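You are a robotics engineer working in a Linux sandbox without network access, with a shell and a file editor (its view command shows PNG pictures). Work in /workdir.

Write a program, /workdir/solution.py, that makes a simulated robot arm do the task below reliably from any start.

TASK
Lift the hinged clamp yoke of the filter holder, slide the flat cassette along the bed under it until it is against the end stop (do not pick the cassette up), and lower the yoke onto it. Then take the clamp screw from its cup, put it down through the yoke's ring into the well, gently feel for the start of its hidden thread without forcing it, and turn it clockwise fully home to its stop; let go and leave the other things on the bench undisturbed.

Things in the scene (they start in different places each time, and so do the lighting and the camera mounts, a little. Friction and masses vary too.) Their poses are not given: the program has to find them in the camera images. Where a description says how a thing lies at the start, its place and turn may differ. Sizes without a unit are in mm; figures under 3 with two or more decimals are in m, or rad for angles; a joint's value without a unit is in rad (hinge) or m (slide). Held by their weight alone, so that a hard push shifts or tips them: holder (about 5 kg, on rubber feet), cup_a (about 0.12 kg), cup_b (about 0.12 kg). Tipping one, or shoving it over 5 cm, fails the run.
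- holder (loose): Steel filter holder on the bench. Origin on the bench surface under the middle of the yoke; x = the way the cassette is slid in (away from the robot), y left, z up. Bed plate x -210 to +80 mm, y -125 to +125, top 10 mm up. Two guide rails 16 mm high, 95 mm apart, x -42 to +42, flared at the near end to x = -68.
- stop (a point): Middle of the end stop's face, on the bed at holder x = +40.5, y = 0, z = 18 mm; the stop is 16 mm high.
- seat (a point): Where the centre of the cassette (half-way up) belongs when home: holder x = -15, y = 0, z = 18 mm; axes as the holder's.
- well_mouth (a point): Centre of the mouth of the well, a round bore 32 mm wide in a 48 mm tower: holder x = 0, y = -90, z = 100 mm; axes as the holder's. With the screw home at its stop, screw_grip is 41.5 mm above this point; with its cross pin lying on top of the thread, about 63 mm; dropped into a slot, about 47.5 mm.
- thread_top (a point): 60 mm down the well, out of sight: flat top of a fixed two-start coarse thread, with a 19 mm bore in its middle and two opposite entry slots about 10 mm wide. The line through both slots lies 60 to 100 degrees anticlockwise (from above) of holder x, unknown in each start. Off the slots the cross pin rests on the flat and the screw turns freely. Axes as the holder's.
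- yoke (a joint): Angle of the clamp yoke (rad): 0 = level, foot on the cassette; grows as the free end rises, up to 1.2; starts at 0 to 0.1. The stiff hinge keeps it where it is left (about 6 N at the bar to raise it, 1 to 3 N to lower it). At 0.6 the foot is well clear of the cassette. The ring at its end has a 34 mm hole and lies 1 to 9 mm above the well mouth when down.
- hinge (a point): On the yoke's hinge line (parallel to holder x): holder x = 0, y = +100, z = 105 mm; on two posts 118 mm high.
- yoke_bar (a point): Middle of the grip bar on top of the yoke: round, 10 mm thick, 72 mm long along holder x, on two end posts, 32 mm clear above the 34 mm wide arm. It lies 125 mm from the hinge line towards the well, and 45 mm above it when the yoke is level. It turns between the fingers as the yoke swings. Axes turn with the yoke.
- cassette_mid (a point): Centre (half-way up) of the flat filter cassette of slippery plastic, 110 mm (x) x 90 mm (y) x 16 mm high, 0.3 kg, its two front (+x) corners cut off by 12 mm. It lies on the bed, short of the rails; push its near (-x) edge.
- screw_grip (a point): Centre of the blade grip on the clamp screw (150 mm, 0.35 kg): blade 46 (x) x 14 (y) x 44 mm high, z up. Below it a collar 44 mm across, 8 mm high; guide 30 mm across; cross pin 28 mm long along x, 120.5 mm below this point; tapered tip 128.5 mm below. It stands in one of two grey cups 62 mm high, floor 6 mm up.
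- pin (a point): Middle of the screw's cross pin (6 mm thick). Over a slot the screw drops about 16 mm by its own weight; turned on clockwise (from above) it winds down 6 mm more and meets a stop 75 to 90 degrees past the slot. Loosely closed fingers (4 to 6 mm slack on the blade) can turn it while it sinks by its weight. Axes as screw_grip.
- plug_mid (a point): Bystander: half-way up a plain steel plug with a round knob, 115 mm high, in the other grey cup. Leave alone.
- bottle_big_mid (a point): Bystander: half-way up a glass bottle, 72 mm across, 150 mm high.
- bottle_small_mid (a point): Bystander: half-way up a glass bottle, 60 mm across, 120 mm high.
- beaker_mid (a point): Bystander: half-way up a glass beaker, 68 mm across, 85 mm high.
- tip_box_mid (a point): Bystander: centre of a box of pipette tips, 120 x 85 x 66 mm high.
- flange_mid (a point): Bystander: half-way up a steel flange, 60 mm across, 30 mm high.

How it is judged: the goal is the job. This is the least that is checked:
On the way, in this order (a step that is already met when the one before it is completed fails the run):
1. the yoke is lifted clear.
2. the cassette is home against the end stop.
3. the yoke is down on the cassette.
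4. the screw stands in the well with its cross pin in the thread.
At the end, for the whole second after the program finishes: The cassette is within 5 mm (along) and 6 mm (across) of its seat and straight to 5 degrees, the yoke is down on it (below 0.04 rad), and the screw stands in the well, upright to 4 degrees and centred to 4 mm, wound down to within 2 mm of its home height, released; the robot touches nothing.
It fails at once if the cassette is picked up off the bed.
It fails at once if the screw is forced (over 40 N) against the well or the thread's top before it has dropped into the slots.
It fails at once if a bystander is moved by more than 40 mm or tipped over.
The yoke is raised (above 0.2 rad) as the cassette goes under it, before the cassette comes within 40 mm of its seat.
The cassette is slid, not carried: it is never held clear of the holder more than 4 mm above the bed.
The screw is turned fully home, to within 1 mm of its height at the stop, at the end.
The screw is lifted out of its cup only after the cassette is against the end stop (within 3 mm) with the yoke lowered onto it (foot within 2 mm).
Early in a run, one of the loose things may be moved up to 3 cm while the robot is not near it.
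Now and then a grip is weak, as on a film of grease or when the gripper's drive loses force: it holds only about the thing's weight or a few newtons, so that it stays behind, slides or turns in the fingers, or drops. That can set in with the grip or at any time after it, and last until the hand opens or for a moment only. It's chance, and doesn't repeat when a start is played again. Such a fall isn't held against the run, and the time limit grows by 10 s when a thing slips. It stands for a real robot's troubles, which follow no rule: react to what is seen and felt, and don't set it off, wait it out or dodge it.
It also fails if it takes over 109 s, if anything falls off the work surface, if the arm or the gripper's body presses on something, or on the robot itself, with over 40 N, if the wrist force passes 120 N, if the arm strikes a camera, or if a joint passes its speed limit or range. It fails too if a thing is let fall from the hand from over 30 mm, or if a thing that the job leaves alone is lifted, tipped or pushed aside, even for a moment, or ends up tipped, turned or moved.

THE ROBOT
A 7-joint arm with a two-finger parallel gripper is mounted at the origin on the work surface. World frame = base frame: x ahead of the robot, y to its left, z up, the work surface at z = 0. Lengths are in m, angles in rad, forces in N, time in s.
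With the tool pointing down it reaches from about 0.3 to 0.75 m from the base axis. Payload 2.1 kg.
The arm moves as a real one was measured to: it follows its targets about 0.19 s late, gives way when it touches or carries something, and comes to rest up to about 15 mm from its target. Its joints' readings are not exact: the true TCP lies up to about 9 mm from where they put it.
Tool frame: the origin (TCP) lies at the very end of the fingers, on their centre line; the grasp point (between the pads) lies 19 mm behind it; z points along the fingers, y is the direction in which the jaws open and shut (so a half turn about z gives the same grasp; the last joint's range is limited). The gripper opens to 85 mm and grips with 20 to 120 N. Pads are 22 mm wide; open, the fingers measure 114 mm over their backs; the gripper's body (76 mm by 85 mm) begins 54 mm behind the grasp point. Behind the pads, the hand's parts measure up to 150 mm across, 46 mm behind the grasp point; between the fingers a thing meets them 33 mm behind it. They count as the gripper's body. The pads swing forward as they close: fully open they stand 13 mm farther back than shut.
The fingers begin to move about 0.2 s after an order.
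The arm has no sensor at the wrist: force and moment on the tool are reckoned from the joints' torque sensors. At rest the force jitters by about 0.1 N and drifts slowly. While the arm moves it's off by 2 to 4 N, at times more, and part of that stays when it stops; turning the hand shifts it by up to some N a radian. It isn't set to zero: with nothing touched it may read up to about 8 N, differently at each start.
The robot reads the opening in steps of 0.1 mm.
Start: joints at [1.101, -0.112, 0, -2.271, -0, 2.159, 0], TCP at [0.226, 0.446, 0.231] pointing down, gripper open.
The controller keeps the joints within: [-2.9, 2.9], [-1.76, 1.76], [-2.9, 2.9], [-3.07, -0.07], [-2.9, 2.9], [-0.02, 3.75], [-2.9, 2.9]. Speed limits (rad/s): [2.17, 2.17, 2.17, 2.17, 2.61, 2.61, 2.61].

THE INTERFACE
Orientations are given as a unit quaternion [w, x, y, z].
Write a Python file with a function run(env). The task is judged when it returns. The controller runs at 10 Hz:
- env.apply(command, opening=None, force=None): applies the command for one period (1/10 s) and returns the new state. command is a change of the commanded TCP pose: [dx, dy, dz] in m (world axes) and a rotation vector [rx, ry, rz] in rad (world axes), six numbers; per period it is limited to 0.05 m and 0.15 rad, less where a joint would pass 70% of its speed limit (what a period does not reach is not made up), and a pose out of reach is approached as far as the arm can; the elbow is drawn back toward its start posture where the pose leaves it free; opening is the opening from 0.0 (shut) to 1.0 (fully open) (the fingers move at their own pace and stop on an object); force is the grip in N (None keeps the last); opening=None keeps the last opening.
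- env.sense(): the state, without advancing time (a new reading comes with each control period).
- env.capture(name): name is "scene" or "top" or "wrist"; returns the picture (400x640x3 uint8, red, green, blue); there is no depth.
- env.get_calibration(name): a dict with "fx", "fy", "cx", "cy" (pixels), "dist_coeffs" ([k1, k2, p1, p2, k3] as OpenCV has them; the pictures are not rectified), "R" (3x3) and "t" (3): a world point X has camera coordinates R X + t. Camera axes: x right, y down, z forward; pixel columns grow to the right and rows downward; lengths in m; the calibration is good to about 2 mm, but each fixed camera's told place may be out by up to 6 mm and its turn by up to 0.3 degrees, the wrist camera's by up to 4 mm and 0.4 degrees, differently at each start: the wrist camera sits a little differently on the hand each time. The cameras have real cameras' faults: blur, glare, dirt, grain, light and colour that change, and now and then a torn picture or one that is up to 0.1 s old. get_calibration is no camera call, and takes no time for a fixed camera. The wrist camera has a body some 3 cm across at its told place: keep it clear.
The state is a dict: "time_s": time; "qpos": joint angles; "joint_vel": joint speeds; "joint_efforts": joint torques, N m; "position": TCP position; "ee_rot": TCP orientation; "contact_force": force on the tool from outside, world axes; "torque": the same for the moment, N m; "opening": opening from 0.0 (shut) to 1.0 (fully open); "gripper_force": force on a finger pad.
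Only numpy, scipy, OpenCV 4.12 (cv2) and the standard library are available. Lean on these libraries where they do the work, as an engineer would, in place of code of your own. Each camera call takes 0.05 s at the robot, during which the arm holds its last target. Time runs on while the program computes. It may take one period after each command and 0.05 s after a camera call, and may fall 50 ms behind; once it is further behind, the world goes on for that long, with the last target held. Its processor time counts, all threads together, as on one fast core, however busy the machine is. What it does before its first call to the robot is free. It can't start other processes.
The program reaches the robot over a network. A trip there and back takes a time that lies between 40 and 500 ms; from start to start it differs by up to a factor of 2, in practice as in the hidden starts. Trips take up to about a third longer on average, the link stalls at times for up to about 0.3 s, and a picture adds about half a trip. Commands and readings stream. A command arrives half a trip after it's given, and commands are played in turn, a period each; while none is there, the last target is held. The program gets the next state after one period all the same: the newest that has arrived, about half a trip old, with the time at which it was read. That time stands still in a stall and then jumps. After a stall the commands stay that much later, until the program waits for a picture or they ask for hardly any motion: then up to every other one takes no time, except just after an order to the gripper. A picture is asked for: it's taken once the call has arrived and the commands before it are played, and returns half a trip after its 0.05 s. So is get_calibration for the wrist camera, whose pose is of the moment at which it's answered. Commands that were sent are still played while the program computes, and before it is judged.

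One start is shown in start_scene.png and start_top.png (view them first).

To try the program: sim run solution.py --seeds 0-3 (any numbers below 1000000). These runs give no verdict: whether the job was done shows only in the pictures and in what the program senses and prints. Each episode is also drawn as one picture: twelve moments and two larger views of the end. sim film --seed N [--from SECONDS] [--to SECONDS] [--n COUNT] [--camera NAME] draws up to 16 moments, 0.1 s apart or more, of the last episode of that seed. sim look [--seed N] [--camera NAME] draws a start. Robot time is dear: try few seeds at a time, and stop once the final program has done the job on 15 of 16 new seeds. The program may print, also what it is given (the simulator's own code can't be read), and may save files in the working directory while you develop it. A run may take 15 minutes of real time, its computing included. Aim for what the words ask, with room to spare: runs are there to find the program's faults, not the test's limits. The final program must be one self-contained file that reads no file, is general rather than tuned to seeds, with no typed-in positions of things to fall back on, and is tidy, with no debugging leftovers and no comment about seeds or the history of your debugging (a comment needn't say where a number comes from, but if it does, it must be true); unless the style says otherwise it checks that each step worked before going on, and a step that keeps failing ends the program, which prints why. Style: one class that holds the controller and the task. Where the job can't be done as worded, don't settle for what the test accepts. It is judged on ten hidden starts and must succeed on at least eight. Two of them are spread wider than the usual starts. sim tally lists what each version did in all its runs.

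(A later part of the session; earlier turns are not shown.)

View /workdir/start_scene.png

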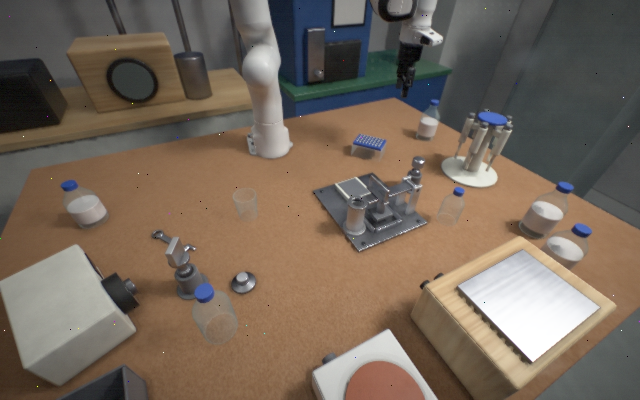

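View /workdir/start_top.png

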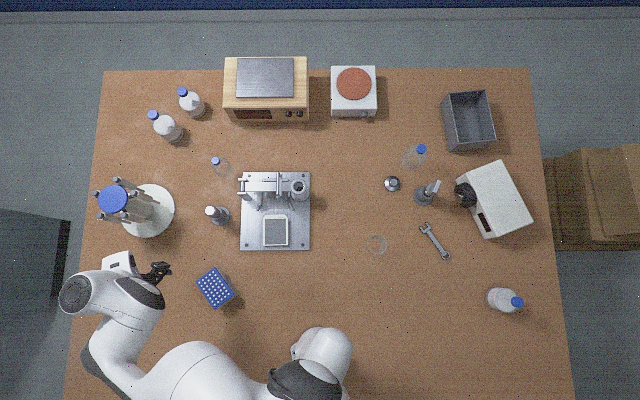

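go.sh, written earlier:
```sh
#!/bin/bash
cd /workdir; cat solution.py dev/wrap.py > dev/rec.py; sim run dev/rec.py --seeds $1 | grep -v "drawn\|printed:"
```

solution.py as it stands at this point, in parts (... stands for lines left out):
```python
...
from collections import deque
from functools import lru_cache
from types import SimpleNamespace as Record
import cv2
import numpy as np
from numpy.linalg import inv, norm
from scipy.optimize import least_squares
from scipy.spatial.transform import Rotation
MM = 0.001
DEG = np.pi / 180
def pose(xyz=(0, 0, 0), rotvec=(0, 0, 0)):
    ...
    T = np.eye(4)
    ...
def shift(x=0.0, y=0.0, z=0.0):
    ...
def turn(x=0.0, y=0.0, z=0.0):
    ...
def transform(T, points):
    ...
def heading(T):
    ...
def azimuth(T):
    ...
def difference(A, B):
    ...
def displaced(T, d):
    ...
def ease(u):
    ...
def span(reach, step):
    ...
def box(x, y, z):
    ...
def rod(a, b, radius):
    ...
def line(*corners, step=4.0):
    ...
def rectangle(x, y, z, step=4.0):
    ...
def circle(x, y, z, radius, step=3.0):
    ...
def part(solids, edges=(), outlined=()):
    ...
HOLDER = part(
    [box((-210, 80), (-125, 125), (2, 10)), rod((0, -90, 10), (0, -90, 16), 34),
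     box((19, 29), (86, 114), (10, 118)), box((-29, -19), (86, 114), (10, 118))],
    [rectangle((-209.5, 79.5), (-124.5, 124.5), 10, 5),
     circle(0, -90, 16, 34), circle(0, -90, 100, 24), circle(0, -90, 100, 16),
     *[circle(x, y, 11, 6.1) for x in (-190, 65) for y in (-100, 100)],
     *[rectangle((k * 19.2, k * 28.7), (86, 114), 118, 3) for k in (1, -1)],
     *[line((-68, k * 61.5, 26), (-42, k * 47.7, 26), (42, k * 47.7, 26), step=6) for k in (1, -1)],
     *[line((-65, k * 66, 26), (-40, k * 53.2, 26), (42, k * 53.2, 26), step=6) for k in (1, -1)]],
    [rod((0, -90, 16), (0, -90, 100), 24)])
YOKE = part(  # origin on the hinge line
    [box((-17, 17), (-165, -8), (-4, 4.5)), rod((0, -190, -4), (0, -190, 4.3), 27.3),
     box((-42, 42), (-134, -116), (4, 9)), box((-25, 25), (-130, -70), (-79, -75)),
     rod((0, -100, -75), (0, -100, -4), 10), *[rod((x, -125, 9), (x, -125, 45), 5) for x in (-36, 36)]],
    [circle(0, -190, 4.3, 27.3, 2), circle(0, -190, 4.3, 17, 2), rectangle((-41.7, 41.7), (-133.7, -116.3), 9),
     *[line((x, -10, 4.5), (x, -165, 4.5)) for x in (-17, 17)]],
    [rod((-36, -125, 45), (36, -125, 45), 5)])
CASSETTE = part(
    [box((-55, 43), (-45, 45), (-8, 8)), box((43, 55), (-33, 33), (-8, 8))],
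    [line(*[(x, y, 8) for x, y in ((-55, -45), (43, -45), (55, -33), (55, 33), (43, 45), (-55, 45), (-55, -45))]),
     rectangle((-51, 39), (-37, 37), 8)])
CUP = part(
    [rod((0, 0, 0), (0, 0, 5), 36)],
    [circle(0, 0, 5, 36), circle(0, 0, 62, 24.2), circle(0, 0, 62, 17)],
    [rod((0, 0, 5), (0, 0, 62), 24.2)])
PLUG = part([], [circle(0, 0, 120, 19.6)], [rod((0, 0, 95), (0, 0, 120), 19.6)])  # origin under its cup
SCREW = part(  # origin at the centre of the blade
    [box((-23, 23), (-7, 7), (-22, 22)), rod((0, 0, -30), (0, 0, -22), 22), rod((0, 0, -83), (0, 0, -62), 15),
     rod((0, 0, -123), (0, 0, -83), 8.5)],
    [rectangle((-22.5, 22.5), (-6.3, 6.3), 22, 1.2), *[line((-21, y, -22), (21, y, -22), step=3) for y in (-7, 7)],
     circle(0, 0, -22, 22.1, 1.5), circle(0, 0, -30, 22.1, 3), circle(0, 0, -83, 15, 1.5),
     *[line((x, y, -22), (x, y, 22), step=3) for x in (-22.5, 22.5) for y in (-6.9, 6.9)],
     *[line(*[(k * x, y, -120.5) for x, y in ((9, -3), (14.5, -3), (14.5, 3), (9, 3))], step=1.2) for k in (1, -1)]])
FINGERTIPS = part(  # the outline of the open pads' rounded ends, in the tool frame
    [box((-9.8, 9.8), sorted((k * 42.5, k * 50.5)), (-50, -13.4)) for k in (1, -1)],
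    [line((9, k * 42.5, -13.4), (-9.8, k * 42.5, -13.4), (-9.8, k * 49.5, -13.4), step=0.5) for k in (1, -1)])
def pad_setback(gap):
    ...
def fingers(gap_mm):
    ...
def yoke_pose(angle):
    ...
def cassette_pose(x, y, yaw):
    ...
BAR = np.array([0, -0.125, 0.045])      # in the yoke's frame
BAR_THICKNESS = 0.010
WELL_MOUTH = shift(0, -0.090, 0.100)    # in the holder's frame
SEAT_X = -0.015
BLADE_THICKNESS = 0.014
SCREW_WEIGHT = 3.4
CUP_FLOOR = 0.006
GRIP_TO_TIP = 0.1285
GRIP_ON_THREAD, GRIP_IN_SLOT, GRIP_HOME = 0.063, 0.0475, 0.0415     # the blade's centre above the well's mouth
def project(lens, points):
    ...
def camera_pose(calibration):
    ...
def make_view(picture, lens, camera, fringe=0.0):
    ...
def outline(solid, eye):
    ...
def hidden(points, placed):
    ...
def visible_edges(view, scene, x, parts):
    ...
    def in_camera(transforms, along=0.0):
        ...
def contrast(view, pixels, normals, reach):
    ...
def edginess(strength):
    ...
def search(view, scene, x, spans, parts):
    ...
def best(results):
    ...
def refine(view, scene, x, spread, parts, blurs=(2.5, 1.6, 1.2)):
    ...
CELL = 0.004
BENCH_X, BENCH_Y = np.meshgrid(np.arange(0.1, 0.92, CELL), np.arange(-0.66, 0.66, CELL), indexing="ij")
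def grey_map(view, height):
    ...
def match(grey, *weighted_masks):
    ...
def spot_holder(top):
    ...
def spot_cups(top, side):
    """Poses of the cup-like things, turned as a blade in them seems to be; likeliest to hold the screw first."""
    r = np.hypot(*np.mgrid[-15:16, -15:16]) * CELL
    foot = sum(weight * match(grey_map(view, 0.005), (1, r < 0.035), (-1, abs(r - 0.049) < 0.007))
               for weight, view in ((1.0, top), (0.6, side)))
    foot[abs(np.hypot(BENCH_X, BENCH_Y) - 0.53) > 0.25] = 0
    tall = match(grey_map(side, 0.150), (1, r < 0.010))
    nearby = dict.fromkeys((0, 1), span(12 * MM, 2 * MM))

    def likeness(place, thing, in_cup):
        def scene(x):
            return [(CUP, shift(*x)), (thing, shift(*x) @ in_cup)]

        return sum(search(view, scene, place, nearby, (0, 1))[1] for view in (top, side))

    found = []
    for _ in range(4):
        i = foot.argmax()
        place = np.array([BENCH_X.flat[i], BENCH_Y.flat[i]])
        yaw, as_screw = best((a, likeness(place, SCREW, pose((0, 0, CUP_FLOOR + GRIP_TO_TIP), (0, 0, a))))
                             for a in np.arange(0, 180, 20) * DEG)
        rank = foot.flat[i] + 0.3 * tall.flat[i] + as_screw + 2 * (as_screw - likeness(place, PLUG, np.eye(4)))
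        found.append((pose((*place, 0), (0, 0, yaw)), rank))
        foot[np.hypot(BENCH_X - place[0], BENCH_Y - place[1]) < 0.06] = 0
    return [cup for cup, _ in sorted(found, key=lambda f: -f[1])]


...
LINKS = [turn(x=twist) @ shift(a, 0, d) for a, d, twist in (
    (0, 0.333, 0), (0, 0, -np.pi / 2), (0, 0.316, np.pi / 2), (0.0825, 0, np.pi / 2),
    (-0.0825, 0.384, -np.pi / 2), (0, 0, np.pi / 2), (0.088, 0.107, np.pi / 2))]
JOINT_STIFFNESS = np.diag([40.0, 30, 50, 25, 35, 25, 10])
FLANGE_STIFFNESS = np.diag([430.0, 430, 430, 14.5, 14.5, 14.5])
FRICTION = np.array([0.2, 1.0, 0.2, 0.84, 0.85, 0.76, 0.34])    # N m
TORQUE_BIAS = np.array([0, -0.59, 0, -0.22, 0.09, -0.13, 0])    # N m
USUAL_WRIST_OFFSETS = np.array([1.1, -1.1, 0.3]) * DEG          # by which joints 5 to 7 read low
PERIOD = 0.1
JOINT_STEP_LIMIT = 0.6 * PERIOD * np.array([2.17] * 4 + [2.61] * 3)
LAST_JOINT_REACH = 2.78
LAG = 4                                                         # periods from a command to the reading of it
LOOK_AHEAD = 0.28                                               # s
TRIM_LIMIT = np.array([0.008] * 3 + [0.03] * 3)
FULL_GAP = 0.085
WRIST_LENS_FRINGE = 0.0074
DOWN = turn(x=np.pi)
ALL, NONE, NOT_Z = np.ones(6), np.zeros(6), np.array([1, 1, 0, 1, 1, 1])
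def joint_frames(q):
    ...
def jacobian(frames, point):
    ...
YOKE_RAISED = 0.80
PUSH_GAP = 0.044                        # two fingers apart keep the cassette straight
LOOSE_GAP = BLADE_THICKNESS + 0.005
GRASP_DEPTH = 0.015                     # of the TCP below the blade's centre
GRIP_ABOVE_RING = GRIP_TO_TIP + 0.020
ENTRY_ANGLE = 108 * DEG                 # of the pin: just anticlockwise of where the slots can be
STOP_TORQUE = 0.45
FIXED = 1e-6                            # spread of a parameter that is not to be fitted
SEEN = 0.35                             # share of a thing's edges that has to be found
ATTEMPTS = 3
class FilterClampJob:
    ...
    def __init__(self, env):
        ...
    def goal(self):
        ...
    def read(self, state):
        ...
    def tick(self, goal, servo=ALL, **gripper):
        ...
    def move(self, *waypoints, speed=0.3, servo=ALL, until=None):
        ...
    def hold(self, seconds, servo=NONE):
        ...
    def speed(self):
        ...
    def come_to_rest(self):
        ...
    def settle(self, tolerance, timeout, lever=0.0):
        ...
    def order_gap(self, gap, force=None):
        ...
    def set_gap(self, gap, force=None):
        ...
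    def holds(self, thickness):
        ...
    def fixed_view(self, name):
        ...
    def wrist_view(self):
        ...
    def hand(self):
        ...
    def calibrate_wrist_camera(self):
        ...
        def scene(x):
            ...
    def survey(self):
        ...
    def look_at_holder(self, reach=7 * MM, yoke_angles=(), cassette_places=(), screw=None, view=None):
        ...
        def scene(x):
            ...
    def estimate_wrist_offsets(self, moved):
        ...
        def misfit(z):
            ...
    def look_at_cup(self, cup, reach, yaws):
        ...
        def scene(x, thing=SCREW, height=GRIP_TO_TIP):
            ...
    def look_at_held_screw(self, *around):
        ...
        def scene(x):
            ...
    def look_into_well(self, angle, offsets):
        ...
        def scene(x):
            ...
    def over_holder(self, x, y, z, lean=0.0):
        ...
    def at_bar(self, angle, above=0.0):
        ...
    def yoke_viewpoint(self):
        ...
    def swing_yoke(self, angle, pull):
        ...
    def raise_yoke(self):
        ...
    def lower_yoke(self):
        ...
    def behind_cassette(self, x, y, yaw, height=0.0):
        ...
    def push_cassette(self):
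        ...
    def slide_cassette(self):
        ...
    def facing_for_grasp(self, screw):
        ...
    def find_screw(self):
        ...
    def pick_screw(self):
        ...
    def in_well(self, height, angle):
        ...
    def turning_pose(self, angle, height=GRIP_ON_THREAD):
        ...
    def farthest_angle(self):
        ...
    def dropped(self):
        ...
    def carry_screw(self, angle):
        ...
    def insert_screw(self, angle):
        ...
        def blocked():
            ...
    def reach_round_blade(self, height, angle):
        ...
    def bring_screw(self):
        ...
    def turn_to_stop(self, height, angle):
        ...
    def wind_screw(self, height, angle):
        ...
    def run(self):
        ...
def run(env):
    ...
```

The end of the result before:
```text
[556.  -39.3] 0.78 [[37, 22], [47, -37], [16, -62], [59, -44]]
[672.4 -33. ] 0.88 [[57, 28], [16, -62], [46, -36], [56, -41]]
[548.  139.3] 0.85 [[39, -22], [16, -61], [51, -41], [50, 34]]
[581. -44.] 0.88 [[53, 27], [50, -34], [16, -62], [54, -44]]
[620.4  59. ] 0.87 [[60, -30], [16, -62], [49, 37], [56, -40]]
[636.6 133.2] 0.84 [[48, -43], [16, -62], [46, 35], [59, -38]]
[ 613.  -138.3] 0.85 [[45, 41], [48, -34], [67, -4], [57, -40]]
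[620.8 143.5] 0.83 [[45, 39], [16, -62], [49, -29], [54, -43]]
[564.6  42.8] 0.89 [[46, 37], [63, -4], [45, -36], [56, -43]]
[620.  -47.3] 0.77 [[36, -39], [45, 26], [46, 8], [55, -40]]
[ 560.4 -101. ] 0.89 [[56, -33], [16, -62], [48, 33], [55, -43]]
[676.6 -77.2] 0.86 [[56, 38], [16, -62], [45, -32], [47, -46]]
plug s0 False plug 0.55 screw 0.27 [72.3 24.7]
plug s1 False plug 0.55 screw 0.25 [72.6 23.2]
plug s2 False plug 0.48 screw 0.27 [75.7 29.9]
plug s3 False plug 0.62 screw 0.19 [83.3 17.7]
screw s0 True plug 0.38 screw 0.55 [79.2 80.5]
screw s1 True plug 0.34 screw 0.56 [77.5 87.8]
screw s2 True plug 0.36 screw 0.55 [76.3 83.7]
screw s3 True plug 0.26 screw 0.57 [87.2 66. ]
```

```bash
cd /workdir; python3 - <<'E'
s=open('solution.py').read()
s=s.replace("    foot[abs(np.hypot(BENCH_X, BENCH_Y) - 0.53) > 0.25] = 0\n","    foot[(abs(np.hypot(BENCH_X, BENCH_Y) - 0.53) > 0.25) | (abs(BENCH_Y) > 2.2 * BENCH_X)] = 0     # out of the work area\n")
open('solution.py','w').write(s)
E
dev/go.sh 5-12 | grep -v OK; python3 dev/show.py '' 'last(8)'
```

```text
seed 5: ran (89.24 s, 2.79 s of it while the program computed)
  peaks (forces smoothed over 0.04 s; joint_speed as a share of its limit): {'wrist_N': 7.14, 'joint_speed': 0.5}
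seed 6: ran (68.09 s, 2.59 s of it while the program computed)
  peaks (forces smoothed over 0.04 s; joint_speed as a share of its limit): {'wrist_N': 12.24, 'joint_speed': 0.51}
    Stopped: the screw is not seen in the well /workdir/dev/logs/r_222006_4120.pkl t=66.5
seed 7: ran (76.07 s, 2.48 s of it while the program computed)
  peaks (forces smoothed over 0.04 s; joint_speed as a share of its limit): {'wrist_N': 7.44, 'joint_speed': 0.45}
seed 8: ran (66.06 s, 1.96 s of it while the program computed)
  peaks (forces smoothed over 0.04 s; joint_speed as a share of its limit): {'wrist_N': 8.59, 'joint_speed': 0.5}
seed 9: ran (67.66 s, 1.68 s of it while the program computed)
  peaks (forces smoothed over 0.04 s; joint_speed as a share of its limit): {'wrist_N': 20.93, 'joint_speed': 0.51}
    Stopped: the screw does not go down the well /workdir/dev/logs/r_222103_0117.pkl t=66.0
seed 10: ran (66.15 s, 1.87 s of it while the program computed)
  peaks (forces smoothed over 0.04 s; joint_speed as a share of its limit): {'wrist_N': 8.08, 'joint_speed': 0.45}
seed 11: ran (63.78 s, 1.93 s of it while the program computed)
  peaks (forces smoothed over 0.04 s; joint_speed as a share of its limit): {'wrist_N': 6.75, 'joint_speed': 0.46}
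seed 12: ran (65.43 s, 2.17 s of it while the program computed)
  peaks (forces smoothed over 0.04 s; joint_speed as a share of its limit): {'wrist_N': 6.98, 'joint_speed': 0.41}
8 run
222000_5396 OK t=64.1 holder [565.6  43.5   0.2] 6 off [  86 -111   45] npics 14
   holder seen 88/61/91 84/57/83 78/61/89 86/0/86 75/60/93 85/74/94 89/69/80 86/61/90
   holder dx   3.1 0.8 0.8 0.9 0.9 0.6 1.0 1.1 | yoke 0.767 0.004 | cass [[-134.1, -2.3, -2.9], [-14.8, -1.3, 0.6]]
   cup [[77, 77], [76, 68]] held ['72:0', '77:-3', '68:0', '69:-3'] well [(37.6, -11, 69)]
   insert dF [3.3 4.2 8.6] n 58 Mz max 2.00 end 1.14 hand -40 q4min -2.87 q7 -2.08..0.58
222006_4120 Stopped: the screw is not seen in the well t=66.1 holder [ 615.  -140.1   -0.4] -3 off [  96 -119   36] npics 17
   holder seen 83/70/91 76/63/88 71/52/88 87/0/81 70/53/92 81/64/77 81/41/85 83/52/86 86/53/86
   holder dx   3.4 1.5 1.4 2.1 0.5 0.5 0.9 0.9 0.1 | yoke 0.786 0.005 | cass [[-127.5, -2.9, -77.1], [-15.0, 2.2, 3.0]]
   cup [[64, 59], [61, 60]] held ['61:-0', '76:-4', '27:0', '36:-29', '27:0', '30:-29'] well [(58.8, 181, 39), (44.0, -40, 23), (47.4, -43, 25)]
   insert dF [2.2 3.5 4.6] n 10 Mz max 0.60 end 0.54 hand -53 q4min -2.63 q7 -2.25..0.63
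222020_6555 OK t=74.2 holder [638.6 134.8   0.3] -6 off [  98 -119   53] npics 15
   holder seen 87/77/91 81/72/77 75/52/88 88/0/89 74/50/93 81/75/89 87/71/75 84/46/90 86/50/92
   holder dx   4.7 0.4 0.8 1.7 1.0 0.3 1.2 1.3 0.2 | yoke 0.768 -0.000 | cass [[-144.6, 5.2, -7.7], [-14.9, -1.2, -3.4]]
   cup [[77, 72], [73, 76]] held ['70:0', '66:-2', '73:-0', '73:-2'] well [(37.3, 7, 61), (38.0, 8, 62)]
   insert dF [2.9 2.8 4. ] n 63 Mz max 1.39 end 0.25 hand -15 q4min -2.57 q7 -1.71..0.58
222043_2333 OK t=87.1 holder [622.2 140.1   0.6] -5 off [ 101 -107   28] npics 16
   holder seen 87/75/92 81/67/81 78/56/90 91/0/95 72/57/93 83/69/94 87/69/63 89/60/79 80/60/89 89/64/68
   holder dx   2.4 0.6 1.1 1.4 1.2 1.1 0.3 1.1 1.0 0.9 | yoke 0.769 0.001 | cass [[-135.0, -7.2, 97.7], [-14.6, -2.1, -6.6]]
   cup [[80, 82], [78, 63]] held ['77:0', '75:-1', '75:0', '78:3'] well [(40.7, 81, 60), (38.9, -13, 61), (39.6, 168, 64)]
   insert dF [3.  3.5 7.1] n 58 Mz max 1.65 end -0.32 hand 151 q4min -2.62 q7 -2.79..1.01
222103_0117 Stopped: the screw does not go down the well t=66.0 holder [673.6 -85.7  -0.6] 6 off [ 96 -82  28] npics 15
   holder seen 84/73/91 77/70/88 76/60/90 85/0/93 72/62/91 83/74/87 84/76/69 81/79/56 82/82/61
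   holder dx   8.3 0.4 0.7 1.4 1.0 0.3 2.5 0.3 0.2 | yoke 0.762 0.003 | cass [[-123.7, 6.8, -12.6], [-14.9, 1.5, 3.7]]
   cup [[77, 78], [74, 67]] held ['68:-0', '67:-1', '31:-0', '45:-8', '39:-0', '43:-20', '44:-0', '48:-3'] well []
222109_4880 OK t=64.1 holder [ 562.  -101.     0.2] -8 off [ 110 -115   30] npics 14
   holder seen 90/83/92 83/74/90 72/55/91 85/0/93 75/56/94 87/74/78 83/70/75 89/57/87
   holder dx   1.2 1.1 1.4 2.0 1.1 1.1 1.1 1.3 | yoke 0.774 0.004 | cass [[-127.8, 5.3, 88.1], [-14.6, -1.0, 2.2]]
   cup [[77, 84], [73, 70]] held ['78:-0', '76:-3', '76:0', '78:1'] well [(39.6, -22, 54)]
   insert dF [2.1 3.3 8.6] n 55 Mz max 1.91 end 0.90 hand -55 q4min -2.84 q7 -2.09..0.84
222126_0646 OK t=61.8 holder [627.5 -50.3   0.5] -10 off [  79 -122   61] npics 14
   holder seen 92/78/92 89/75/81 74/56/89 89/0/93 73/54/93 90/77/94 87/73/73 86/55/94
   holder dx   10.0 0.9 0.8 1.8 0.8 0.8 2.3 1.9 | yoke 0.777 0.002 | cass [[-143.1, -6.0, 24.8], [-14.9, -1.3, -3.6]]
   cup [[65, 67], [69, 75]] held ['74:0', '81:-3', '65:0', '66:0'] well [(37.4, 9, 72)]
   insert dF [3.1 2.8 7.9] n 48 Mz max 1.29 end 0.72 hand -14 q4min -2.70 q7 -1.93..0.25
222151_3282 OK t=63.4 holder [604.9  97.8  -1.1] -7 off [ 123 -102   18] npics 14
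   holder seen 75/73/91 75/71/85 76/66/90 88/0/95 72/69/93 74/75/93 85/65/69 75/52/87
   holder dx   5.0 0.6 0.9 0.9 0.6 1.1 1.1 1.0 | yoke 0.764 0.006 | cass [[-128.2, -6.2, 69.6], [-14.8, -1.8, 1.7]]
   cup [[76, 84], [76, 78]] held ['77:0', '75:3', '71:-0', '71:3'] well [(40.8, -5, 65)]
   insert dF [3.2 3.3 7.5] n 51 Mz max 0.47 end 0.11 hand -4 q4min -2.68 q7 -1.75..0.50
```

```bash
cd /workdir && cat -n solution.py | sed -n 1,420p
```

```bash
cd /workdir && cat -n solution.py | sed -n 420,900p
```

```bash
cd /workdir && cat dev/go.sh dev/wrap.py dev/show.py; ls dev/logs; sim tally
```

```text
     1	"""Load a cassette into a filter holder and clamp it with the screw.
     2	
     3	The fixed cameras find things roughly. The wrist camera finds them exactly, by fitting models of
     4	their edges to its pictures. The arm is soft, so the controller feeds its friction and the expected
     5	loads forward and trims away what error is left.
     6	"""
     7	from collections import deque
     8	from functools import lru_cache
     9	from types import SimpleNamespace as Record
    10	
    11	import cv2
    12	import numpy as np
    13	from numpy.linalg import inv, norm
    14	from scipy.optimize import least_squares
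    15	from scipy.spatial.transform import Rotation
    16	
    17	MM = 0.001
    18	DEG = np.pi / 180
    19	
    20	
    21	# ---------------------------------------------------------------- geometry
    22	
    23	def pose(xyz=(0, 0, 0), rotvec=(0, 0, 0)):
    24	    """4x4 transform from a translation and a rotation vector."""
    25	    T = np.eye(4)
    26	    T[:3, :3] = cv2.Rodrigues(np.array(rotvec, float))[0]
    27	    T[:3, 3] = xyz
    28	    return T
    29	
    30	
    31	def shift(x=0.0, y=0.0, z=0.0):
    32	    return pose((x, y, z))
    33	
    34	
    35	def turn(x=0.0, y=0.0, z=0.0):
    36	    return pose(rotvec=(x, y, z))
    37	
    38	
    39	def transform(T, points):
    40	    return np.asarray(points) @ T[:3, :3].T + T[:3, 3]
    41	
    42	
    43	def heading(T):
    44	    return np.arctan2(T[1, 0], T[0, 0])
    45	
    46	
    47	def azimuth(T):
    48	    """Direction in which a pose lies from the robot's base."""
    49	    return np.arctan2(T[1, 3], T[0, 3])
    50	
    51	
    52	def difference(A, B):
    53	    """Translation and rotation vector, in world axes, that take pose B to pose A."""
    54	    return np.r_[A[:3, 3] - B[:3, 3], Rotation.from_matrix(A[:3, :3] @ B[:3, :3].T).as_rotvec()]
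    55	
    56	
    57	def displaced(T, d):
    58	    """Pose T moved by a translation and a rotation vector in world axes."""
    59	    out = turn(*d[3:]) @ T
    60	    out[:3, 3] = T[:3, 3] + d[:3]
    61	    return out
    62	
    63	
    64	def ease(u):
    65	    u = np.clip(u, 0, 1)
    66	    return u * u * (3 - 2 * u)
    67	
    68	
    69	def span(reach, step):
    70	    return np.arange(-reach, reach + step / 2, step)
    71	
    72	
    73	# ------------------------------------------------ shapes (arguments in mm)
    74	
    75	def box(x, y, z):
    76	    lo, hi = np.array([x, y, z]).T * MM
    77	    return Record(round=False, frame=pose((lo + hi) / 2), half=(hi - lo) / 2)
    78	
    79	
    80	def rod(a, b, radius):
    81	    a, b = np.array(a) * MM, np.array(b) * MM
    82	    frame = pose((a + b) / 2, Rotation.align_vectors([b - a], [[0, 0, 1]])[0].as_rotvec())
    83	    return Record(round=True, frame=frame, half=np.array([radius * MM, radius * MM, norm(b - a) / 2]))
    84	
    85	
    86	def line(*corners, step=4.0):
    87	    """Points and tangents along a polyline."""
    88	    rows = []
    89	    for a, b in zip(np.array(corners[:-1], float), np.array(corners[1:], float)):
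    90	        n = max(1, round(norm(b - a) / step))
    91	        rows += [np.r_[(a + (b - a) * (i + 0.5) / n) * MM, (b - a) / norm(b - a)] for i in range(n)]
    92	    return np.array(rows)
    93	
    94	
    95	def rectangle(x, y, z, step=4.0):
    96	    return line(*[(x[i], y[j], z) for i, j in ((0, 0), (1, 0), (1, 1), (0, 1), (0, 0))], step=step)
    97	
    98	
    99	def circle(x, y, z, radius, step=3.0):
   100	    a = np.linspace(0, 2 * np.pi, round(2 * np.pi * radius / step), endpoint=False)
   101	    c, s = np.cos(a), np.sin(a)
   102	    return np.c_[(x + radius * c) * MM, (y + radius * s) * MM, 0 * a + z * MM, -s, c, 0 * a]
   103	
   104	
   105	def part(solids, edges=(), outlined=()):
   106	    """A rigid thing: solids that hide, sharp edges that show, and rods whose outline shows."""
   107	    return Record(solids=[*solids, *outlined], edges=np.vstack([np.zeros((0, 6)), *edges]), outlined=outlined)
   108	
   109	
   110	# ---------------------------------------------------- models of the things
   111	
   112	HOLDER = part(
   113	    [box((-210, 80), (-125, 125), (2, 10)), rod((0, -90, 10), (0, -90, 16), 34),
   114	     box((19, 29), (86, 114), (10, 118)), box((-29, -19), (86, 114), (10, 118))],
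   115	    [rectangle((-209.5, 79.5), (-124.5, 124.5), 10, 5),
   116	     circle(0, -90, 16, 34), circle(0, -90, 100, 24), circle(0, -90, 100, 16),
   117	     *[circle(x, y, 11, 6.1) for x in (-190, 65) for y in (-100, 100)],
   118	     *[rectangle((k * 19.2, k * 28.7), (86, 114), 118, 3) for k in (1, -1)],
   119	     *[line((-68, k * 61.5, 26), (-42, k * 47.7, 26), (42, k * 47.7, 26), step=6) for k in (1, -1)],
   120	     *[line((-65, k * 66, 26), (-40, k * 53.2, 26), (42, k * 53.2, 26), step=6) for k in (1, -1)]],
   121	    [rod((0, -90, 16), (0, -90, 100), 24)])
   122	YOKE = part(  # origin on the hinge line
   123	    [box((-17, 17), (-165, -8), (-4, 4.5)), rod((0, -190, -4), (0, -190, 4.3), 27.3),
   124	     box((-42, 42), (-134, -116), (4, 9)), box((-25, 25), (-130, -70), (-79, -75)),
   125	     rod((0, -100, -75), (0, -100, -4), 10), *[rod((x, -125, 9), (x, -125, 45), 5) for x in (-36, 36)]],
   126	    [circle(0, -190, 4.3, 27.3, 2), circle(0, -190, 4.3, 17, 2), rectangle((-41.7, 41.7), (-133.7, -116.3), 9),
   127	     *[line((x, -10, 4.5), (x, -165, 4.5)) for x in (-17, 17)]],
   128	    [rod((-36, -125, 45), (36, -125, 45), 5)])
   129	CASSETTE = part(
   130	    [box((-55, 43), (-45, 45), (-8, 8)), box((43, 55), (-33, 33), (-8, 8))],
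   131	    [line(*[(x, y, 8) for x, y in ((-55, -45), (43, -45), (55, -33), (55, 33), (43, 45), (-55, 45), (-55, -45))]),
   132	     rectangle((-51, 39), (-37, 37), 8)])
   133	CUP = part(
   134	    [rod((0, 0, 0), (0, 0, 5), 36)],
   135	    [circle(0, 0, 5, 36), circle(0, 0, 62, 24.2), circle(0, 0, 62, 17)],
   136	    [rod((0, 0, 5), (0, 0, 62), 24.2)])
   137	PLUG = part([], [circle(0, 0, 120, 19.6)], [rod((0, 0, 95), (0, 0, 120), 19.6)])  # origin under its cup
   138	SCREW = part(  # origin at the centre of the blade
   139	    [box((-23, 23), (-7, 7), (-22, 22)), rod((0, 0, -30), (0, 0, -22), 22), rod((0, 0, -83), (0, 0, -62), 15),
   140	     rod((0, 0, -123), (0, 0, -83), 8.5)],
   141	    [rectangle((-22.5, 22.5), (-6.3, 6.3), 22, 1.2), *[line((-21, y, -22), (21, y, -22), step=3) for y in (-7, 7)],
   142	     circle(0, 0, -22, 22.1, 1.5), circle(0, 0, -30, 22.1, 3), circle(0, 0, -83, 15, 1.5),
   143	     *[line((x, y, -22), (x, y, 22), step=3) for x in (-22.5, 22.5) for y in (-6.9, 6.9)],
   144	     *[line(*[(k * x, y, -120.5) for x, y in ((9, -3), (14.5, -3), (14.5, 3), (9, 3))], step=1.2) for k in (1, -1)]])
   145	FINGERTIPS = part(  # the outline of the open pads' rounded ends, in the tool frame
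   146	    [box((-9.8, 9.8), sorted((k * 42.5, k * 50.5)), (-50, -13.4)) for k in (1, -1)],
   147	    [line((9, k * 42.5, -13.4), (-9.8, k * 42.5, -13.4), (-9.8, k * 49.5, -13.4), step=0.5) for k in (1, -1)])
   148	
   149	
   150	def pad_setback(gap):
   151	    """How far behind the TCP the fingers end when they are gap apart: they swing on an arc."""
   152	    return 0.0569 - np.sqrt(0.05715 ** 2 - (gap / 2 - 0.0055) ** 2)
   153	
   154	
   155	@lru_cache(maxsize=None)
   156	def fingers(gap_mm):
   157	    """The fingers, as far as they hide things from the wrist camera."""
   158	    inner, end = gap_mm / 2, -pad_setback(gap_mm * MM) / MM
   159	    return part([box((-width, width), sorted((k * (inner - 0.8), k * (inner + thick))), (end - 70, end - back))
   160	                 for k in (1, -1) for width, thick, back in ((11.5, 9, -1), (14, 16, 9), (19, 26, 30))])
   161	
   162	
   163	def yoke_pose(angle):
   164	    return pose((0, 0.100, 0.105), (-angle, 0, 0))
   165	
   166	
   167	def cassette_pose(x, y, yaw):
   168	    return pose((x, y, 0.018), (0, 0, yaw))
   169	
   170	
   171	BAR = np.array([0, -0.125, 0.045])      # in the yoke's frame
   172	BAR_THICKNESS = 0.010
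   173	WELL_MOUTH = shift(0, -0.090, 0.100)    # in the holder's frame
   174	SEAT_X = -0.015
   175	BLADE_THICKNESS = 0.014
   176	SCREW_WEIGHT = 3.4
   177	CUP_FLOOR = 0.006
   178	GRIP_TO_TIP = 0.1285
   179	GRIP_ON_THREAD, GRIP_IN_SLOT, GRIP_HOME = 0.063, 0.0475, 0.0415     # the blade's centre above the well's mouth
   180	
   181	
   182	# ------------------------------------------------------ edge-based fitting
   183	# A scene is a function from a parameter vector x to a list of (part, pose in the world).
   184	
   185	def project(lens, points):
   186	    """Pixels of points given in camera axes."""
   187	    xy = points[..., :2] / points[..., 2:]
   188	    xy = xy * (1 + lens["dist_coeffs"][0] * (xy ** 2).sum(-1, keepdims=True))
   189	    return xy * (lens["fx"], lens["fy"]) + (lens["cx"], lens["cy"])
   190	
   191	
   192	def camera_pose(calibration):
   193	    return inv(np.vstack([np.c_[calibration["R"], calibration["t"]], (0, 0, 0, 1)]))
   194	
   195	
   196	def make_view(picture, lens, camera, fringe=0.0):
   197	    """A picture with its camera's pose and its brightness and colour gradients.
   198	
   199	    fringe is the share by which the lens draws red larger, and blue smaller, than green.
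   200	    """
   201	    size = picture.shape[1::-1]
   202	    smooth = cv2.GaussianBlur(cv2.medianBlur(picture, 3).astype(np.float32), (0, 0), 0.8)
   203	    red, green, blue = (
   204	        cv2.warpAffine(channel, cv2.getRotationMatrix2D((size[0] / 2, size[1] / 2), 0, scale), size,
   205	                       borderMode=cv2.BORDER_REPLICATE)
   206	        for channel, scale in zip(cv2.split(smooth), (1 - fringe, 1, 1 + fringe)))
   207	    chroma = cv2.GaussianBlur((red - blue) / (red + green + blue + 30), (0, 0), 0.8)
   208	    level = cv2.blur(green, (21, 21)) + 40
   209	    gradient = np.dstack([layer for d in ((1, 0), (0, 1)) for layer in (
   210	        cv2.Sobel(green, -1, *d, scale=1 / 8) / level, cv2.Sobel(chroma, -1, *d, scale=2 / 8))])
   211	    return Record(size=size, lens=lens, camera=camera, chroma=chroma, gradient=gradient)
   212	
   213	
   214	def outline(solid, eye):
   215	    """The two lines along which a rod's side is seen edge-on from eye."""
   216	    e = transform(inv(solid.frame), eye)
   217	    radius, _, half = solid.half
   218	    spread = np.arccos(min(1.0, radius / np.hypot(e[0], e[1])))
   219	    a, z = (g.ravel() for g in np.meshgrid(np.arctan2(e[1], e[0]) + np.array([-spread, spread]),
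   220	                                           np.arange(-half + 2 * MM, half, 4 * MM)))
   221	    points = transform(solid.frame, np.c_[radius * np.cos(a), radius * np.sin(a), z])
   222	    return np.c_[points, np.tile(solid.frame[:3, 2], (len(a), 1))]
   223	
   224	
   225	def hidden(points, placed):
   226	    """Which points lie behind one of the placed solids (all in camera axes)."""
   227	    to_solid = inv(np.array([T @ solid.frame for solid, T in placed]))
   228	    half = np.array([solid.half for solid, _ in placed])[:, None] - 0.6 * MM
   229	    is_round = np.array([solid.round for solid, _ in placed])[:, None]
   230	    eye = to_solid[:, None, :3, 3]
   231	    ray = points @ to_solid[:, :3, :3].transpose(0, 2, 1) + 1e-12
   232	    t0, t1 = (-half - eye) / ray, (half - eye) / ray
   233	    enter, leave = np.minimum(t0, t1).max(2), np.maximum(t0, t1).min(2)
   234	    a = (ray[..., :2] ** 2).sum(2)
   235	    b = (ray[..., :2] * eye[..., :2]).sum(2)
   236	    root = np.sqrt(np.maximum(b * b - a * ((eye[..., :2] ** 2).sum(2) - half[..., 0] ** 2), 0))
   237	    enter = np.where(is_round, np.maximum(enter, (-b - root) / a), enter)
   238	    leave = np.where(is_round, np.minimum(leave, (-b + root) / a), leave)
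   239	    return ((enter < leave) & (enter < 1) & (leave > 0)).any(0)
   240	
   241	
   242	def visible_edges(view, scene, x, parts):
   243	    """The edge points of the chosen parts that the view can see.
   244	
   245	    For each: its pixel, its normal in the picture, how it moves along that normal with x, and its part's index.
   246	    """
   247	    to_camera = inv(view.camera)
   248	    things, poses = zip(*[(thing, to_camera @ T) for thing, T in scene(x)])
   249	    edges = {i: np.vstack([things[i].edges] + [outline(s, inv(poses[i])[:3, 3]) for s in things[i].outlined])
   250	             for i in parts}
   251	
   252	    def in_camera(transforms, along=0.0):
   253	        return np.vstack([transform(transforms[i], e[:, :3] + along * e[:, 3:]) for i, e in edges.items()])
   254	
   255	    points = in_camera(poses)
   256	    pixels = project(view.lens, points)
   257	    tangents = project(view.lens, in_camera(poses, MM)) - pixels
   258	    normals = tangents[:, ::-1] * (1, -1) / norm(tangents, axis=1, keepdims=True)
   259	    nudged = [project(view.lens, in_camera([to_camera @ T for _, T in scene(x + dx)])) for dx in 1e-5 * np.eye(len(x))]
   260	    slopes = ((np.array(nudged) - pixels) * normals).sum(2).T / 1e-5
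   261	    owners = np.repeat(list(edges), [len(e) for e in edges.values()])
   262	    seen = (points[:, 2] > 0.05) & (pixels > 4).all(1) & (pixels < np.subtract(view.size, 5)).all(1)
   263	    seen[seen] = ~hidden(points[seen], [(s, T) for thing, T in zip(things, poses) for s in thing.solids])
   264	    return Record(pixels=pixels[seen], normals=normals[seen], slopes=slopes[seen], owners=owners[seen])
   265	
   266	
   267	def contrast(view, pixels, normals, reach):
   268	    """Contrast across each edge at offsets -reach..reach pixels along its normal."""
   269	    across = pixels[:, None] + np.arange(-reach, reach + 1)[None, :, None] * normals[:, None]
   270	    tangents = normals[:, None, ::-1] * (1, -1)
   271	    g = sum(cv2.remap(view.gradient, (across + along * tangents).astype(np.float32), None, cv2.INTER_LINEAR)
   272	            for along in (-3, -1, 1, 3)) / 4
   273	    return norm(g[..., :2] * normals[:, None, :1] + g[..., 2:] * normals[:, None, 1:], axis=2)
   274	
   275	
   276	def edginess(strength):
   277	    return strength ** 2 / (strength ** 2 + 0.018 ** 2)
   278	
   279	
   280	def search(view, scene, x, spans, parts):
   281	    """Best x on a grid, and its score; spans maps a parameter's index to the offsets to try."""
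   282	    e = visible_edges(view, scene, x, parts)
   283	    if len(e.pixels) < 10:
   284	        return x, 0.0
   285	    keep = slice(None, None, 1 + len(e.pixels) // 300)
   286	    grid = np.stack([g.ravel() for g in np.meshgrid(*spans.values())], 1)
   287	    moves = e.slopes[keep][:, list(spans)].astype(np.float32) @ grid.T.astype(np.float32)
   288	    reach = int(abs(moves).max()) + 10
   289	    profile = edginess(contrast(view, e.pixels[keep], e.normals[keep], reach)).astype(np.float32)
   290	    profile = cv2.blur(cv2.dilate(profile, np.ones((1, 3))), (3, 1)) - 0.7 * cv2.blur(profile, (21, 1))
   291	    scores = np.take_along_axis(profile, (moves + (reach + 0.5)).astype(np.int32), 1).mean(0)
   292	    found = np.array(x, float)
   293	    found[list(spans)] += grid[scores.argmax()]
   294	    return found, scores.max()
   295	
   296	
   297	def best(results):
   298	    return max(results, key=lambda result: result[1])
   299	
   300	
   301	def refine(view, scene, x, spread, parts, blurs=(2.5, 1.6, 1.2)):
   302	    """Fit the chosen parts to the view's edges; spread is how far each parameter may plausibly be off.
   303	
   304	    Every model point is drawn to the contrast peaks along its normal, weighted by a Gaussian that
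   305	    narrows from pass to pass. Returns x and the share of each chosen part's edges that was found.
   306	    """
   307	    x, start = np.array(x, float), np.array(x, float)
   308	    prior = np.diag(np.asarray(spread, float) ** -2)
   309	    for blur in blurs:
   310	        e = visible_edges(view, scene, x, parts)
   311	        if len(e.pixels) == 0:
   312	            return start, np.zeros(len(parts))
   313	        reach = int(3 * blur) + 3
   314	        strength = contrast(view, e.pixels, e.normals, reach)
   315	        left, mid, right = strength[:, :-2], strength[:, 1:-1], strength[:, 2:]
   316	        peak = edginess(mid) * (mid > left) * (mid >= right)
   317	        where = np.arange(1 - reach, reach) + (right - left) / np.maximum(4 * mid - 2 * left - 2 * right, 1e-6)
   318	        J, dx = e.slopes, np.zeros(len(x))
   319	        for _ in range(8):
   320	            w = peak * np.exp(-0.5 * ((where - (J @ dx)[:, None]) / blur) ** 2)
   321	            w = w / (w.sum(1, keepdims=True) + 0.3) / (4 * blur ** 2)
   322	            dx = np.linalg.solve(J.T @ (w.sum(1)[:, None] * J) + prior, J.T @ (w * where).sum(1) + prior @ (start - x))
   323	        x += dx
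   324	    hit = (peak * (abs(where - (J @ dx)[:, None]) < 1.25 * blur)).max(1)
   325	    return x, np.array([hit[e.owners == i].sum() / ((e.owners == i).sum() + 5) for i in parts])
   326	
   327	
   328	# ------------------------------------- rough search with the fixed cameras
   329	
   330	CELL = 0.004
   331	BENCH_X, BENCH_Y = np.meshgrid(np.arange(0.1, 0.92, CELL), np.arange(-0.66, 0.66, CELL), indexing="ij")
   332	
   333	
   334	def grey_map(view, height):
   335	    """How grey (1) rather than bench-coloured (0) the view is, on a grid at this height above the bench."""
   336	    small = cv2.resize(view.chroma, None, fx=1 / 8, fy=1 / 8, interpolation=cv2.INTER_AREA)
   337	    small = cv2.morphologyEx(small, cv2.MORPH_CLOSE, cv2.getStructuringElement(cv2.MORPH_ELLIPSE, (13, 13)))
   338	    bench = np.maximum(cv2.resize(cv2.GaussianBlur(small, (0, 0), 1.0), view.size), 0.03)
   339	    grey = np.clip((0.85 - view.chroma / bench) / 0.55, 0, 1)
   340	    grid = transform(inv(view.camera), np.dstack([BENCH_X, BENCH_Y, np.full_like(BENCH_X, height)]))
   341	    return cv2.remap(grey, project(view.lens, grid).astype(np.float32), None, cv2.INTER_LINEAR)
   342	
   343	
   344	def match(grey, *weighted_masks):
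   345	    """Weighted sum of the mean greyness under each mask, for every place of the masks."""
   346	    kernel = sum(weight * mask / mask.sum() for weight, mask in weighted_masks)
   347	    return cv2.filter2D(grey, -1, kernel.astype(np.float32), borderType=cv2.BORDER_REPLICATE)
   348	
   349	
   350	def spot_holder(top):
   351	    """Pose of the holder, from its bed plate in the top view, and how well that matched."""
   352	    grey = grey_map(top, 0.010)
   353	    x, y = np.mgrid[-55:56, -55:56] * CELL
   354	    in_reach = np.hypot(BENCH_X, BENCH_Y) < 0.72
   355	    found = []
   356	    for yaw in span(44 * DEG, 2 * DEG):
   357	        c, s = np.cos(yaw), np.sin(yaw)
   358	        d = np.maximum(abs(x * c + y * s) - 0.145, abs(y * c - x * s) - 0.125)      # distance outside the plate
   359	        score = in_reach * match(grey, (0.3, d < -0.03), (0.7, abs(d + 0.015) < 0.015), (-1, abs(d - 0.01) < 0.01))
   360	        i = score.argmax()
   361	        found.append((pose((BENCH_X.flat[i], BENCH_Y.flat[i], 0), (0, 0, yaw)) @ shift(0.065), score.flat[i]))
   362	    return best(found)
   363	
   364	
   365	def spot_cups(top, side):
   366	    """Poses of the cup-like things, turned as a blade in them seems to be; likeliest to hold the screw first."""
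   367	    r = np.hypot(*np.mgrid[-15:16, -15:16]) * CELL
   368	    foot = sum(weight * match(grey_map(view, 0.005), (1, r < 0.035), (-1, abs(r - 0.049) < 0.007))
   369	               for weight, view in ((1.0, top), (0.6, side)))
   370	    foot[(abs(np.hypot(BENCH_X, BENCH_Y) - 0.53) > 0.25) | (abs(BENCH_Y) > 2.2 * BENCH_X)] = 0     # out of the work area
   371	    tall = match(grey_map(side, 0.150), (1, r < 0.010))
   372	    nearby = dict.fromkeys((0, 1), span(12 * MM, 2 * MM))
   373	
   374	    def likeness(place, thing, in_cup):
   375	        def scene(x):
   376	            return [(CUP, shift(*x)), (thing, shift(*x) @ in_cup)]
   377	
   378	        return sum(search(view, scene, place, nearby, (0, 1))[1] for view in (top, side))
   379	
   380	    found = []
   381	    for _ in range(4):
   382	        i = foot.argmax()
   383	        place = np.array([BENCH_X.flat[i], BENCH_Y.flat[i]])
   384	        yaw, as_screw = best((a, likeness(place, SCREW, pose((0, 0, CUP_FLOOR + GRIP_TO_TIP), (0, 0, a))))
   385	                             for a in np.arange(0, 180, 20) * DEG)
   386	        rank = foot.flat[i] + 0.3 * tall.flat[i] + as_screw + 2 * (as_screw - likeness(place, PLUG, np.eye(4)))
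   387	        found.append((pose((*place, 0), (0, 0, yaw)), rank))
   388	        foot[np.hypot(BENCH_X - place[0], BENCH_Y - place[1]) < 0.06] = 0
   389	    return [cup for cup, _ in sorted(found, key=lambda f: -f[1])]
   390	
   391	
   392	# ------------------------------------------------------------------ the arm
   393	
   394	LINKS = [turn(x=twist) @ shift(a, 0, d) for a, d, twist in (
   395	    (0, 0.333, 0), (0, 0, -np.pi / 2), (0, 0.316, np.pi / 2), (0.0825, 0, np.pi / 2),
   396	    (-0.0825, 0.384, -np.pi / 2), (0, 0, np.pi / 2), (0.088, 0.107, np.pi / 2))]
   397	JOINT_STIFFNESS = np.diag([40.0, 30, 50, 25, 35, 25, 10])
   398	FLANGE_STIFFNESS = np.diag([430.0, 430, 430, 14.5, 14.5, 14.5])
   399	FRICTION = np.array([0.2, 1.0, 0.2, 0.84, 0.85, 0.76, 0.34])    # N m
   400	TORQUE_BIAS = np.array([0, -0.59, 0, -0.22, 0.09, -0.13, 0])    # N m
   401	USUAL_WRIST_OFFSETS = np.array([1.1, -1.1, 0.3]) * DEG          # by which joints 5 to 7 read low
   402	PERIOD = 0.1
   403	JOINT_STEP_LIMIT = 0.6 * PERIOD * np.array([2.17] * 4 + [2.61] * 3)
   404	LAST_JOINT_REACH = 2.78
   405	LAG = 4                                                         # periods from a command to the reading of it
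   406	LOOK_AHEAD = 0.28                                               # s
   407	TRIM_LIMIT = np.array([0.008] * 3 + [0.03] * 3)
   408	FULL_GAP = 0.085
   409	WRIST_LENS_FRINGE = 0.0074
   410	DOWN = turn(x=np.pi)
   411	ALL, NONE, NOT_Z = np.ones(6), np.zeros(6), np.array([1, 1, 0, 1, 1, 1])
   412	
   413	
   414	def joint_frames(q):
   415	    frames = [np.eye(4)]
   416	    for link, angle in zip(LINKS, q):
   417	        frames.append(frames[-1] @ link @ turn(z=angle))
   418	    return np.array(frames[1:])
   419	
   420
```

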